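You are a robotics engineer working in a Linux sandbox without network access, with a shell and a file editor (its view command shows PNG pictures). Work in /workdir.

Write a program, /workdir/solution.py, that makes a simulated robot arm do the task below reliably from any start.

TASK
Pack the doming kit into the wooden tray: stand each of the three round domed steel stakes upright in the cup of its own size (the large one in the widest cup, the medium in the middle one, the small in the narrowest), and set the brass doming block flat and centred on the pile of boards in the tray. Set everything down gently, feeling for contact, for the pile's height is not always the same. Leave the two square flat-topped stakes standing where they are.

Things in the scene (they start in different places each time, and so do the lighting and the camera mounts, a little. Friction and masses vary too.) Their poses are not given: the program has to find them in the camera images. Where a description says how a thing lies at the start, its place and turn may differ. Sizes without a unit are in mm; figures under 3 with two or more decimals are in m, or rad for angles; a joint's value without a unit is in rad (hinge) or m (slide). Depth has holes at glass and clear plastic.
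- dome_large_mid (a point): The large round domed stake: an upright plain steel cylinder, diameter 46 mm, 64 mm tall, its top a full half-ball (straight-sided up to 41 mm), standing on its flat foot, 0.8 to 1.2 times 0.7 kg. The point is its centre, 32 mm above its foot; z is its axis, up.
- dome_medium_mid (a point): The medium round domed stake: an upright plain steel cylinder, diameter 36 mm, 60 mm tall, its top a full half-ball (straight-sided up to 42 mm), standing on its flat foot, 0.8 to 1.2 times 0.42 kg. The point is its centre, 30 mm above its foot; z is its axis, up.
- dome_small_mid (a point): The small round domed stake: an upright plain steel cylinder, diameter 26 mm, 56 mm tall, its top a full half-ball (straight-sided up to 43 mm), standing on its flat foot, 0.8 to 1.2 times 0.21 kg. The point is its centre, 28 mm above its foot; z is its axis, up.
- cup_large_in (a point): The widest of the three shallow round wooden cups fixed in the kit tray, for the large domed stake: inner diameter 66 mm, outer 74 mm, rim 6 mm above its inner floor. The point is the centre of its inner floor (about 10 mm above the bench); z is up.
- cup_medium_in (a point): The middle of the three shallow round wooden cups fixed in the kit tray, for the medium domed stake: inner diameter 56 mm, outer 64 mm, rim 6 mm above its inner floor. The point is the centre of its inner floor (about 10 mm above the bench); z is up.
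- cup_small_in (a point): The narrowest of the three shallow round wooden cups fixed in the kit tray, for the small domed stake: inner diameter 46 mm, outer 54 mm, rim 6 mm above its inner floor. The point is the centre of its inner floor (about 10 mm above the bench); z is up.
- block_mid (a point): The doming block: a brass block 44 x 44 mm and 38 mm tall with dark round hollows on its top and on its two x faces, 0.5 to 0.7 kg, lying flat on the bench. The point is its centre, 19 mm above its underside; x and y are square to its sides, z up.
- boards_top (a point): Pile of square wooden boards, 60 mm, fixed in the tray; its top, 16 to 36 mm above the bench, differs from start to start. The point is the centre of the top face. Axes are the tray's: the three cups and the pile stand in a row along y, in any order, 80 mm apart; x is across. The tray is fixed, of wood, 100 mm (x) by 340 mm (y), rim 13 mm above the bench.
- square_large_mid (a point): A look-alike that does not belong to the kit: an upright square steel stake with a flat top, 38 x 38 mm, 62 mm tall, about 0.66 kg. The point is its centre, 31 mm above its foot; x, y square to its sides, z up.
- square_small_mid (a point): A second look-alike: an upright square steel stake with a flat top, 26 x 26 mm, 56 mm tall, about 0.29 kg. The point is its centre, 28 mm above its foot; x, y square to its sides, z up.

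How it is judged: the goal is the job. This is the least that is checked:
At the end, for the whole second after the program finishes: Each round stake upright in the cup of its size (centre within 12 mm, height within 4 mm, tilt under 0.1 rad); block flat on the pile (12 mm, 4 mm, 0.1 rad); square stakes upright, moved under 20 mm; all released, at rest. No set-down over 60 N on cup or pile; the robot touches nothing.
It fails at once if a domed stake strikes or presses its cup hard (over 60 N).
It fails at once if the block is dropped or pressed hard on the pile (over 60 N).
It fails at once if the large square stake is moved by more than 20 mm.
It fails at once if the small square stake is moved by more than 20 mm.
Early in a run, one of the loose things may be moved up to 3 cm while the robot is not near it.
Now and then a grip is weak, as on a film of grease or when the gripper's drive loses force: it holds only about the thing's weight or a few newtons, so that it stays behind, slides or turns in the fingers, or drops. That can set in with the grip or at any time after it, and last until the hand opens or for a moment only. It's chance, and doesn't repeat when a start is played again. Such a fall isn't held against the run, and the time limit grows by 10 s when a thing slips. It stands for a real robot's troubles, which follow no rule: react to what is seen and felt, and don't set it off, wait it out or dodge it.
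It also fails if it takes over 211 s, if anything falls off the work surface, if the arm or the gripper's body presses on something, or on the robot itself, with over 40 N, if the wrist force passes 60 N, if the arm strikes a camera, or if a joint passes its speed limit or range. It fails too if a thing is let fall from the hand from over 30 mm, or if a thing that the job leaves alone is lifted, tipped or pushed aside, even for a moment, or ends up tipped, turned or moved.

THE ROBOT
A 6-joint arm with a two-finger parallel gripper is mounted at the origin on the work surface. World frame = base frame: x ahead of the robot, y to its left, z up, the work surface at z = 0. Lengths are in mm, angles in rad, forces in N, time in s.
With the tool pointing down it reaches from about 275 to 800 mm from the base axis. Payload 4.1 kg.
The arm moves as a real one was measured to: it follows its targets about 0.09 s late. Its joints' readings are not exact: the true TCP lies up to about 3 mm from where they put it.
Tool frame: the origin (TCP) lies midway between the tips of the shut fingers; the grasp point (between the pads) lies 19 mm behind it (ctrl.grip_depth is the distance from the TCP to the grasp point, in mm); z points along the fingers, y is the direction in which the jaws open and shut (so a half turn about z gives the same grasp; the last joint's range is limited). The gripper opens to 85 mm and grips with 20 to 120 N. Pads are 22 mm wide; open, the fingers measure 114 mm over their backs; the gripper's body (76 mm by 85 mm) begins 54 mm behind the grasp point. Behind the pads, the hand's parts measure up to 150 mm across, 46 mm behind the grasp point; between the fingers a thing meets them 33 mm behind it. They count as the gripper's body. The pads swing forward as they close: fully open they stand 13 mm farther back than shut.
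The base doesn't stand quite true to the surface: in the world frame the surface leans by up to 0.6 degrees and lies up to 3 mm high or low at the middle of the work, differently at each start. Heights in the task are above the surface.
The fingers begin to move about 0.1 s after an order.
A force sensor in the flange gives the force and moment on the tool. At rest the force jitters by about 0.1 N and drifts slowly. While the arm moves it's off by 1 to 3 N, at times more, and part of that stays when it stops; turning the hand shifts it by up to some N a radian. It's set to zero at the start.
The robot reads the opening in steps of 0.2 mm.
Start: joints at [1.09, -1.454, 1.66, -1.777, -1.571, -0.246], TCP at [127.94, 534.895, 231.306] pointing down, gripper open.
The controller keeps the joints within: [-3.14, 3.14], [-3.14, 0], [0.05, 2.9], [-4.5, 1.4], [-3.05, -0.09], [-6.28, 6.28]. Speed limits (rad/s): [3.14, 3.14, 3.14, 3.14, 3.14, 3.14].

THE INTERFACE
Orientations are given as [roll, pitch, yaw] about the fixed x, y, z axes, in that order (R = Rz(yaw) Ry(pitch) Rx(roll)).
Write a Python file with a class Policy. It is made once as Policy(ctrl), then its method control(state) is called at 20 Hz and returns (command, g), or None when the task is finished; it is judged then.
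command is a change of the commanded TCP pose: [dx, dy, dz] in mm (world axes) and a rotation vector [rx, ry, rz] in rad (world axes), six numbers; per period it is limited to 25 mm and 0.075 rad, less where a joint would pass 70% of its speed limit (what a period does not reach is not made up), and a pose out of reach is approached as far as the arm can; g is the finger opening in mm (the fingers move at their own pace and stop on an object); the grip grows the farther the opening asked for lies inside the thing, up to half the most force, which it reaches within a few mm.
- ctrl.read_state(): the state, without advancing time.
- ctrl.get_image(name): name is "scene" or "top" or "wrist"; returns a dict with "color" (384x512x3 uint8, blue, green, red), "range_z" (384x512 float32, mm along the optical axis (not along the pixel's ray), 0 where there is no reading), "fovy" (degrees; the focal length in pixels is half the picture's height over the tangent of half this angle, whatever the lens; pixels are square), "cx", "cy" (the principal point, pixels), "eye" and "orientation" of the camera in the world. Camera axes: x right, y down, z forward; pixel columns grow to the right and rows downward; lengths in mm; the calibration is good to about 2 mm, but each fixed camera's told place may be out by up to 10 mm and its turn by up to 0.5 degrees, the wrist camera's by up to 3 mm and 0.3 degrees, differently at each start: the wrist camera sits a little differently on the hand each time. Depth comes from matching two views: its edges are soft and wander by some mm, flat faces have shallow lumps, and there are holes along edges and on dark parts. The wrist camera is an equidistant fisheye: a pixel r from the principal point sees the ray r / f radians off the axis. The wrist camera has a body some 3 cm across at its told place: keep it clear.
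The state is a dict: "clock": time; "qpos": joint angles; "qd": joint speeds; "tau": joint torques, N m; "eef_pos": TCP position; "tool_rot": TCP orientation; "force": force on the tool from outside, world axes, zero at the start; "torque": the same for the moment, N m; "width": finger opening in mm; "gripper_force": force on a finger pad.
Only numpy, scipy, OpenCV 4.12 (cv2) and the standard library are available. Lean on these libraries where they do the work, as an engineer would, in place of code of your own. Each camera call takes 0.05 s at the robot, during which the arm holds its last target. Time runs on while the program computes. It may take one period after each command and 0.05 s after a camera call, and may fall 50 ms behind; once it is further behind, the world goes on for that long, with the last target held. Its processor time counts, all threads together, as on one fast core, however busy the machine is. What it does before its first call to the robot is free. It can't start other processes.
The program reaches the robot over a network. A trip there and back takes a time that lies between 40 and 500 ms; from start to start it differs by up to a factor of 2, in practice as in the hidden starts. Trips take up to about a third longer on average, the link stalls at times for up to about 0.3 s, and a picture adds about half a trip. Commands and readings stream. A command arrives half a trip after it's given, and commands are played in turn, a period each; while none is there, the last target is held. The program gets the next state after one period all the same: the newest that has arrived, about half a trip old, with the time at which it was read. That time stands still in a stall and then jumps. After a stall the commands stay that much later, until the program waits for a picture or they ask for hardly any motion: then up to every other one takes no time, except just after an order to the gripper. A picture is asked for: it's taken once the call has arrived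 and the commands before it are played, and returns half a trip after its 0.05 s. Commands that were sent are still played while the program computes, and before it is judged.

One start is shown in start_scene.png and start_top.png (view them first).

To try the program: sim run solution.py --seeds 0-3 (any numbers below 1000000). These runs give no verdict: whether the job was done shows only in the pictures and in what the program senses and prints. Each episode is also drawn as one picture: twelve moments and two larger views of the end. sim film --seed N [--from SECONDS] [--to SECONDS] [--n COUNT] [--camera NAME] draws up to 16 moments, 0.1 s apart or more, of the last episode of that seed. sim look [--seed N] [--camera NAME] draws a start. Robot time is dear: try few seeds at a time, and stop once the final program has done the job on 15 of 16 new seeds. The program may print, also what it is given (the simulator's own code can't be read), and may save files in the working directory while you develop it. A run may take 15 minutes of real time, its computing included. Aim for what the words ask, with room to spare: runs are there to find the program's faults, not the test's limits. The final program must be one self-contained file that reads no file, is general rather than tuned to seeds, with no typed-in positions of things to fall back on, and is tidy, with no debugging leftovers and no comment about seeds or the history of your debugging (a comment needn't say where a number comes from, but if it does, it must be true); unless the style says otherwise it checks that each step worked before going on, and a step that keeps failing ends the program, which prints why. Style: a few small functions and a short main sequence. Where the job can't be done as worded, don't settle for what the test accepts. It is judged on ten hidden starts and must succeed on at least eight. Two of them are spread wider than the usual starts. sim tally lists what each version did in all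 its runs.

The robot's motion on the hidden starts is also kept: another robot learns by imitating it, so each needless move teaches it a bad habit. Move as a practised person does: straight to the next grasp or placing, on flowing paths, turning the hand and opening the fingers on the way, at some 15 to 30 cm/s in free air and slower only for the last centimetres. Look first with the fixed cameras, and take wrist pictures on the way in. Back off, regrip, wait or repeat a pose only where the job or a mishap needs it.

View /workdir/start_scene.png

View /workdir/start_top.png

```bash
cd /workdir; ls -la; sim --help; sim run --help; sim look --help; sim film --help; nproc; python3 -c "import matplotlib; print(matplotlib.__version__)"
```

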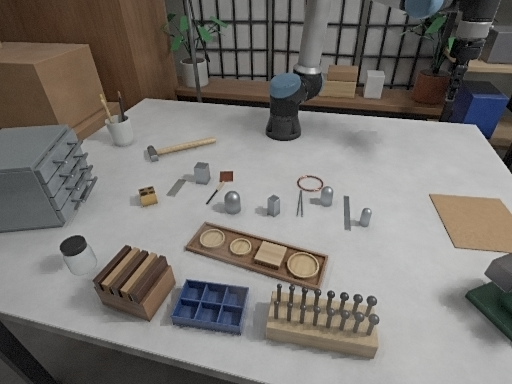

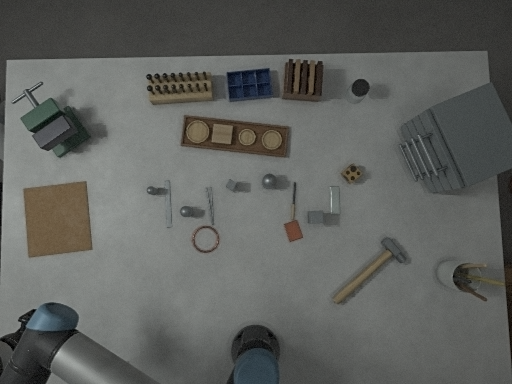

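```text
total 540
drwxr-xr-x  3 agent agent   4096 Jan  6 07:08 .
drwxr-xr-x 23 root  root    4096 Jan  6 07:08 ..
drwxr-xr-x  2 agent agent   4096 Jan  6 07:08 pics
-rw-r--r--  1 agent agent 274464 Jan  1  1970 start_scene.png
-rw-r--r--  1 agent agent 259086 Jan  1  1970 start_top.png
usage: sim [-h] {run,look,film,tally} ...

positional arguments:
  {run,look,film,tally}

options:
  -h, --help            show this help message and exit
usage: sim run [-h] [--seeds SEEDS] [--film] program

positional arguments:
  program

options:
  -h, --help     show this help message and exit
  --seeds SEEDS
  --film
usage: sim look [-h] [--seed SEED] [--camera CAMERA]

options:
  -h, --help       show this help message and exit
  --seed SEED
  --camera CAMERA
usage: sim film [-h] [--seed SEED] [--from START] [--to STOP] [--n N]
                [--camera CAMERA]

options:
  -h, --help       show this help message and exit
  --seed SEED
  --from START
  --to STOP
  --n N
  --camera CAMERA
4
Traceback (most recent call last):
  File "<string>", line 1, in <module>
    import matplotlib; print(matplotlib.__version__)
    ^^^^^^^^^^^^^^^^^
ModuleNotFoundError: No module named 'matplotlib'
```

```bash
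cd /workdir; mkdir -p dev; cat > dev/cap.py <<'E'
import pickle, time, os, glob
import numpy as np
class Policy:
    def __init__(s, ctrl):
        s.c=ctrl
        print([a for a in dir(ctrl) if not a.startswith('_')], ctrl.grip_depth)
    def control(s, st):
        d={'st':st}
        for n in ('top','scene','wrist'):
            d[n]=s.c.get_image(n)
            print(n, s.c.read_state()['clock'], {k:v for k,v in d[n].items() if k not in('color','range_z')})
        print(st)
        k=len(glob.glob('/workdir/dev/cap_*.pkl'))
        pickle.dump(d,open('/workdir/dev/cap_%d.pkl'%k,'wb'))
        return None
E
sim run dev/cap.py --seeds 0-1; ls dev pics; sim tally
```

```text
seed 0: ran (2.66 s)
  peaks (forces smoothed over 0.04 s; joint_speed as a share of its limit): {'wrist_N': 0.02, 'joint_speed': 0.0}
  printed:
    ['MotionError', 'get_image', 'grip_depth', 'read_state'] 18.700000000000003
    top 0.2667 {'fovy': 53.99260216032595, 'cx': 251.30894134728936, 'cy': 191.59501515880828, 'eye': array([ 383.71697158,  -20.8597907 , 1196.45149672]), 'orientation': array([-3.02903292,  0.00388281, -1.5809777 ])}
    scene 0.775 {'fovy': 63.864316026230696, 'cx': 256.55938673476953, 'cy': 184.69759386122445, 'eye': array([1145.67086928,  189.19346876,  605.59160392]), 'orientation': array([-2.25092819, -0.01570337,  1.87079486])}
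    wrist 1.1833 {'fovy': 62.61725450174974, 'cx': 251.47397555753764, 'cy': 193.00437701651924, 'eye': array([125.08816419, 615.64681076, 373.81582176]), 'orientation': array([ 2.83326326e+00,  2.21541428e-04, -2.32555629e-01])}
    {'clock': 0.0, 'qpos': array([ 1.089888, -1.453512,  1.660032, -1.777296, -1.5708  , -0.246132]), 'qd': array([ 0.0007557 , -0.00027765, -0.00155636, -0.00060448, -0.00122886,
           -0.00019774]), 'tau': array([ 1.08594563e-04, -2.81117809e+01, -2.26360850e+01, -2.50967259e+00,
           -8.50817361e-03,  2.02585592e-03]), 'eef_pos': array([127.94075298, 534.8817223 , 231.29665076]), 'tool_rot': array([-3.14159126e+00,  2.06091810e-05,  1.33602000e+00]), 'force': array([0., 0., 0.]), 'torque': array([-7.81701398e-05, -1.09987884e-03,  6.65328149e-04]), 'gripper_force': 0.0, 'width': 85.34}
seed 1: ran (2.36 s)
  peaks (forces smoothed over 0.04 s; joint_speed as a share of its limit): {'wrist_N': 0.02, 'joint_speed': 0.0}
  printed:
    ['MotionError', 'get_image', 'grip_depth', 'read_state'] 18.700000000000003
    top 0.2667 {'fovy': 53.99260216032595, 'cx': 251.30894134728936, 'cy': 191.59501515880828, 'eye': array([ 371.09821681,   -1.45322679, 1212.7029478 ]), 'orientation': array([-3.0275093 ,  0.00509831, -1.59075483])}
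    scene 0.5667 {'fovy': 63.864316026230696, 'cx': 256.55938673476953, 'cy': 184.69759386122445, 'eye': array([1154.69220639,  172.62009667,  554.11425676]), 'orientation': array([-2.21885626, -0.01075356,  1.8281562 ])}
    wrist 0.9 {'fovy': 62.61725450174974, 'cx': 251.47397555753764, 'cy': 193.00437701651924, 'eye': array([125.0878859 , 615.64707811, 373.81879527]), 'orientation': array([ 2.83326355e+00,  2.21333991e-04, -2.32555412e-01])}
    {'clock': 0.0, 'qpos': array([ 1.0899  , -1.453488,  1.660008, -1.777308, -1.5708  , -0.246096]), 'qd': array([-0.0003562 ,  0.00013196, -0.00160783, -0.00034047,  0.00159823,
            0.00143183]), 'tau': array([-2.69437746e-01, -2.77604509e+01, -2.26867688e+01, -2.52407476e+00,
           -9.99986054e-03,  4.85619844e-03]), 'eef_pos': array([127.94053785, 534.89514724, 231.29665703]), 'tool_rot': array([3.14159112e+00, 8.97078027e-06, 1.33599600e+00]), 'force': array([0., 0., 0.]), 'torque': array([0.01274822, 0.00849832, 0.00480367]), 'gripper_force': 0.0, 'width': 85.34}
2 run
dev:
cap.py
cap_0.pkl
cap_1.pkl

pics:
version 1, dev/cap.py: 2 runs, on seeds 0-1; peak wrist force 0 N, highest fall 0 mm, largest shift of a thing to be left alone 0 mm
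The program as it stands hasn't run.
```

```bash
cd /workdir; cat > dev/u.py <<'E'
import pickle, numpy as np, cv2
from scipy.spatial.transform import Rotation as Rot
def cloud(im, fish=False):
    z=im['range_z'].astype(float); h,w=z.shape
    f=h/2/np.tan(np.radians(im['fovy'])/2)
    u,v=np.meshgrid((np.arange(w)-im['cx'])/f,(np.arange(h)-im['cy'])/f)
    if fish:
        r=np.hypot(u,v)+1e-9; k=np.tan(r)/r; u=u*k; v=v*k
    R=Rot.from_euler('xyz',im['orientation']).as_matrix()
    P=np.stack([u*z,v*z,z],-1)@R.T+im['eye']
    return P,z>0
def hv(P,ok,lo=-10,hi=70):
    a=cv2.applyColorMap(np.clip((P[...,2]-lo)/(hi-lo)*255,0,255).astype(np.uint8),cv2.COLORMAP_TURBO); a[~ok]=0; return a
E
cat > dev/v.py <<'E'
from u import *
d=pickle.load(open('cap_0.pkl','rb'))
rows=[]
for n,(x0,y0) in (('top',(125,90)),('scene',(125,140))):
    P,ok=cloud(d[n]); 
    r=np.vstack([d[n]['color'][y0:y0+160,x0:x0+270],hv(P,ok)[y0:y0+160,x0:x0+270]])
    cv2.imwrite(n+'.png',cv2.resize(r,None,fx=4,fy=4,interpolation=cv2.INTER_NEAREST))
P,ok=cloud(d['wrist'],True)
cv2.imwrite('wrist.png',np.hstack([d['wrist']['color'],hv(P,ok)]))
E
cd dev; python3 v.py; cd ..; for s in 1 2 3 4 5 6; do sim look --seed $s --camera top; done; ls pics
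```

View /workdir/dev/top.png

View /workdir/dev/scene.png

View /workdir/dev/wrist.png

```text
picture: /workdir/pics/look_1.png
picture: /workdir/pics/look_2.png
picture: /workdir/pics/look_3.png
picture: /workdir/pics/look_4.png
picture: /workdir/pics/look_5.png
picture: /workdir/pics/look_6.png
look_1.png
look_2.png
look_3.png
look_4.png
look_5.png
look_6.png
```

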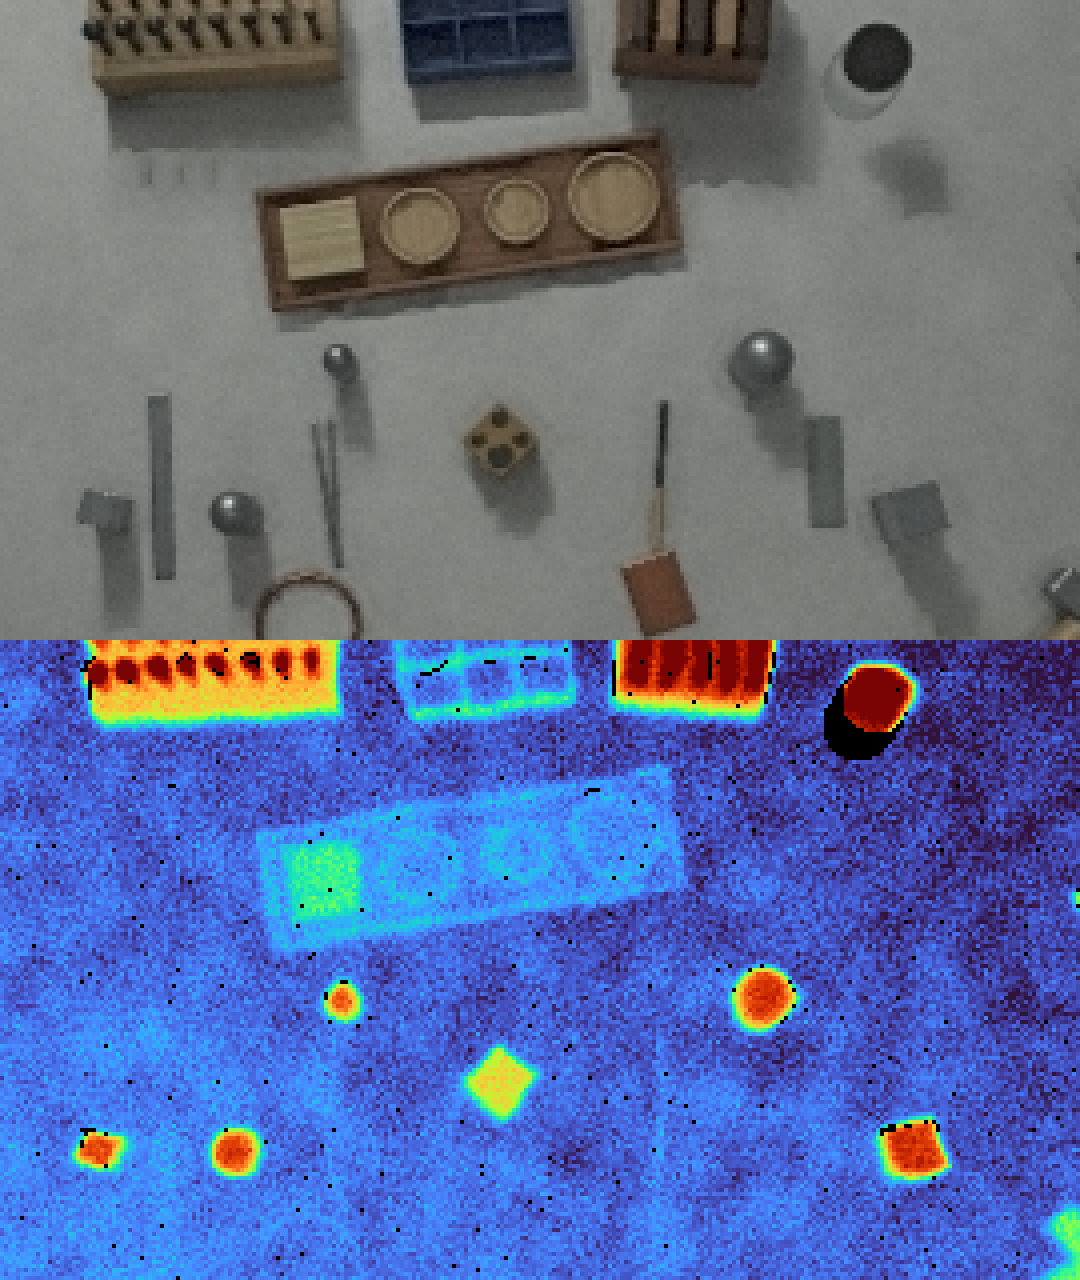

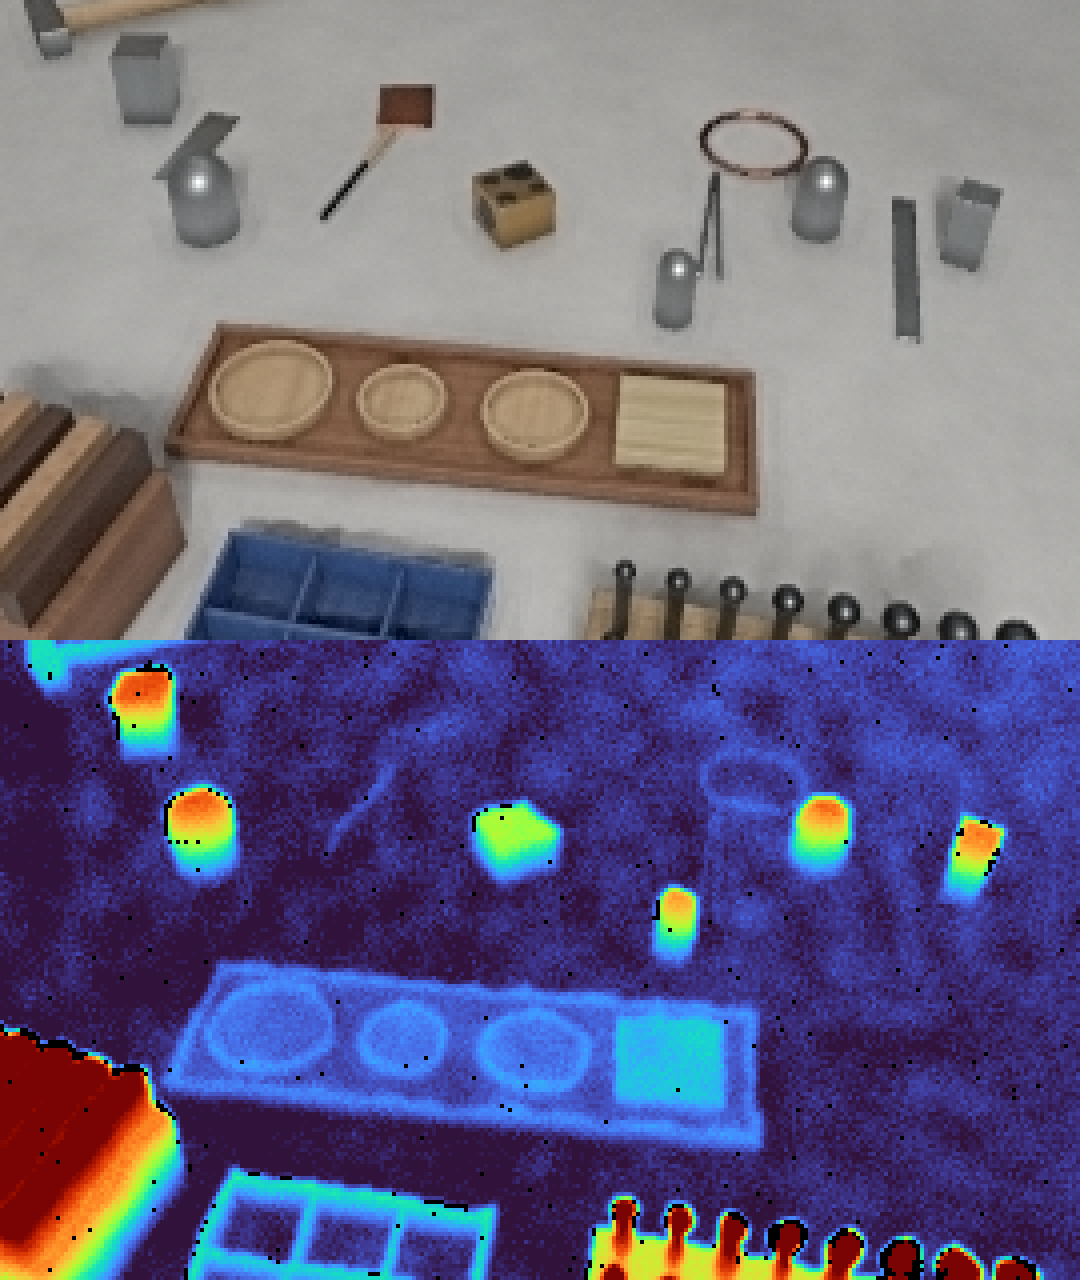

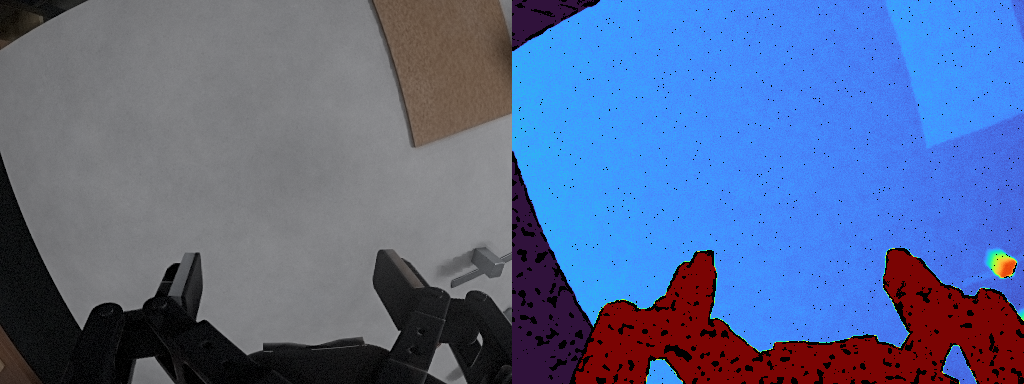

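```bash
cd /workdir; python3 -c "
import cv2,numpy as np
a=[cv2.imread('pics/look_%d.png'%i) for i in range(1,7)];print(a[0].shape)
a=[cv2.resize(x,(768,576)) for x in a]
cv2.imwrite('dev/m.png',np.vstack([np.hstack(a[i:i+2]) for i in (0,2,4)]))"; sim run dev/cap.py --seeds 2-9 | grep -E "seed|top|scene|wrist " | cut -c1-20
```

View /workdir/dev/m.png

```text
(384, 512, 3)
seed 2: ran (2.77 s)
    top 0.3167 {'fov
    scene 0.8083 {'f
    wrist 1.3167 {'f
seed 3: ran (2.35 s)
    top 0.2583 {'fov
    scene 0.5667 {'f
    wrist 0.9583 {'f
seed 4: ran (2.99 s)
    top 0.3583 {'fov
    scene 1.0167 {'f
    wrist 1.55 {'fov
seed 5: ran (3.1 s)
    top 0.5083 {'fov
    scene 1.0583 {'f
    wrist 1.625 {'fo
seed 6: ran (2.93 s)
    top 0.35 {'fovy'
    scene 0.85 {'fov
    wrist 1.5 {'fovy
seed 7: ran (2.43 s)
    top 0.2917 {'fov
    scene 0.65 {'fov
    wrist 1.025 {'fo
seed 8: ran (2.48 s)
    top 0.2917 {'fov
    scene 0.6583 {'f
    wrist 1.0833 {'f
seed 9: ran (3.07 s)
    top 0.4417 {'fov
    scene 1.025 {'fo
    wrist 1.5833 {'f
```

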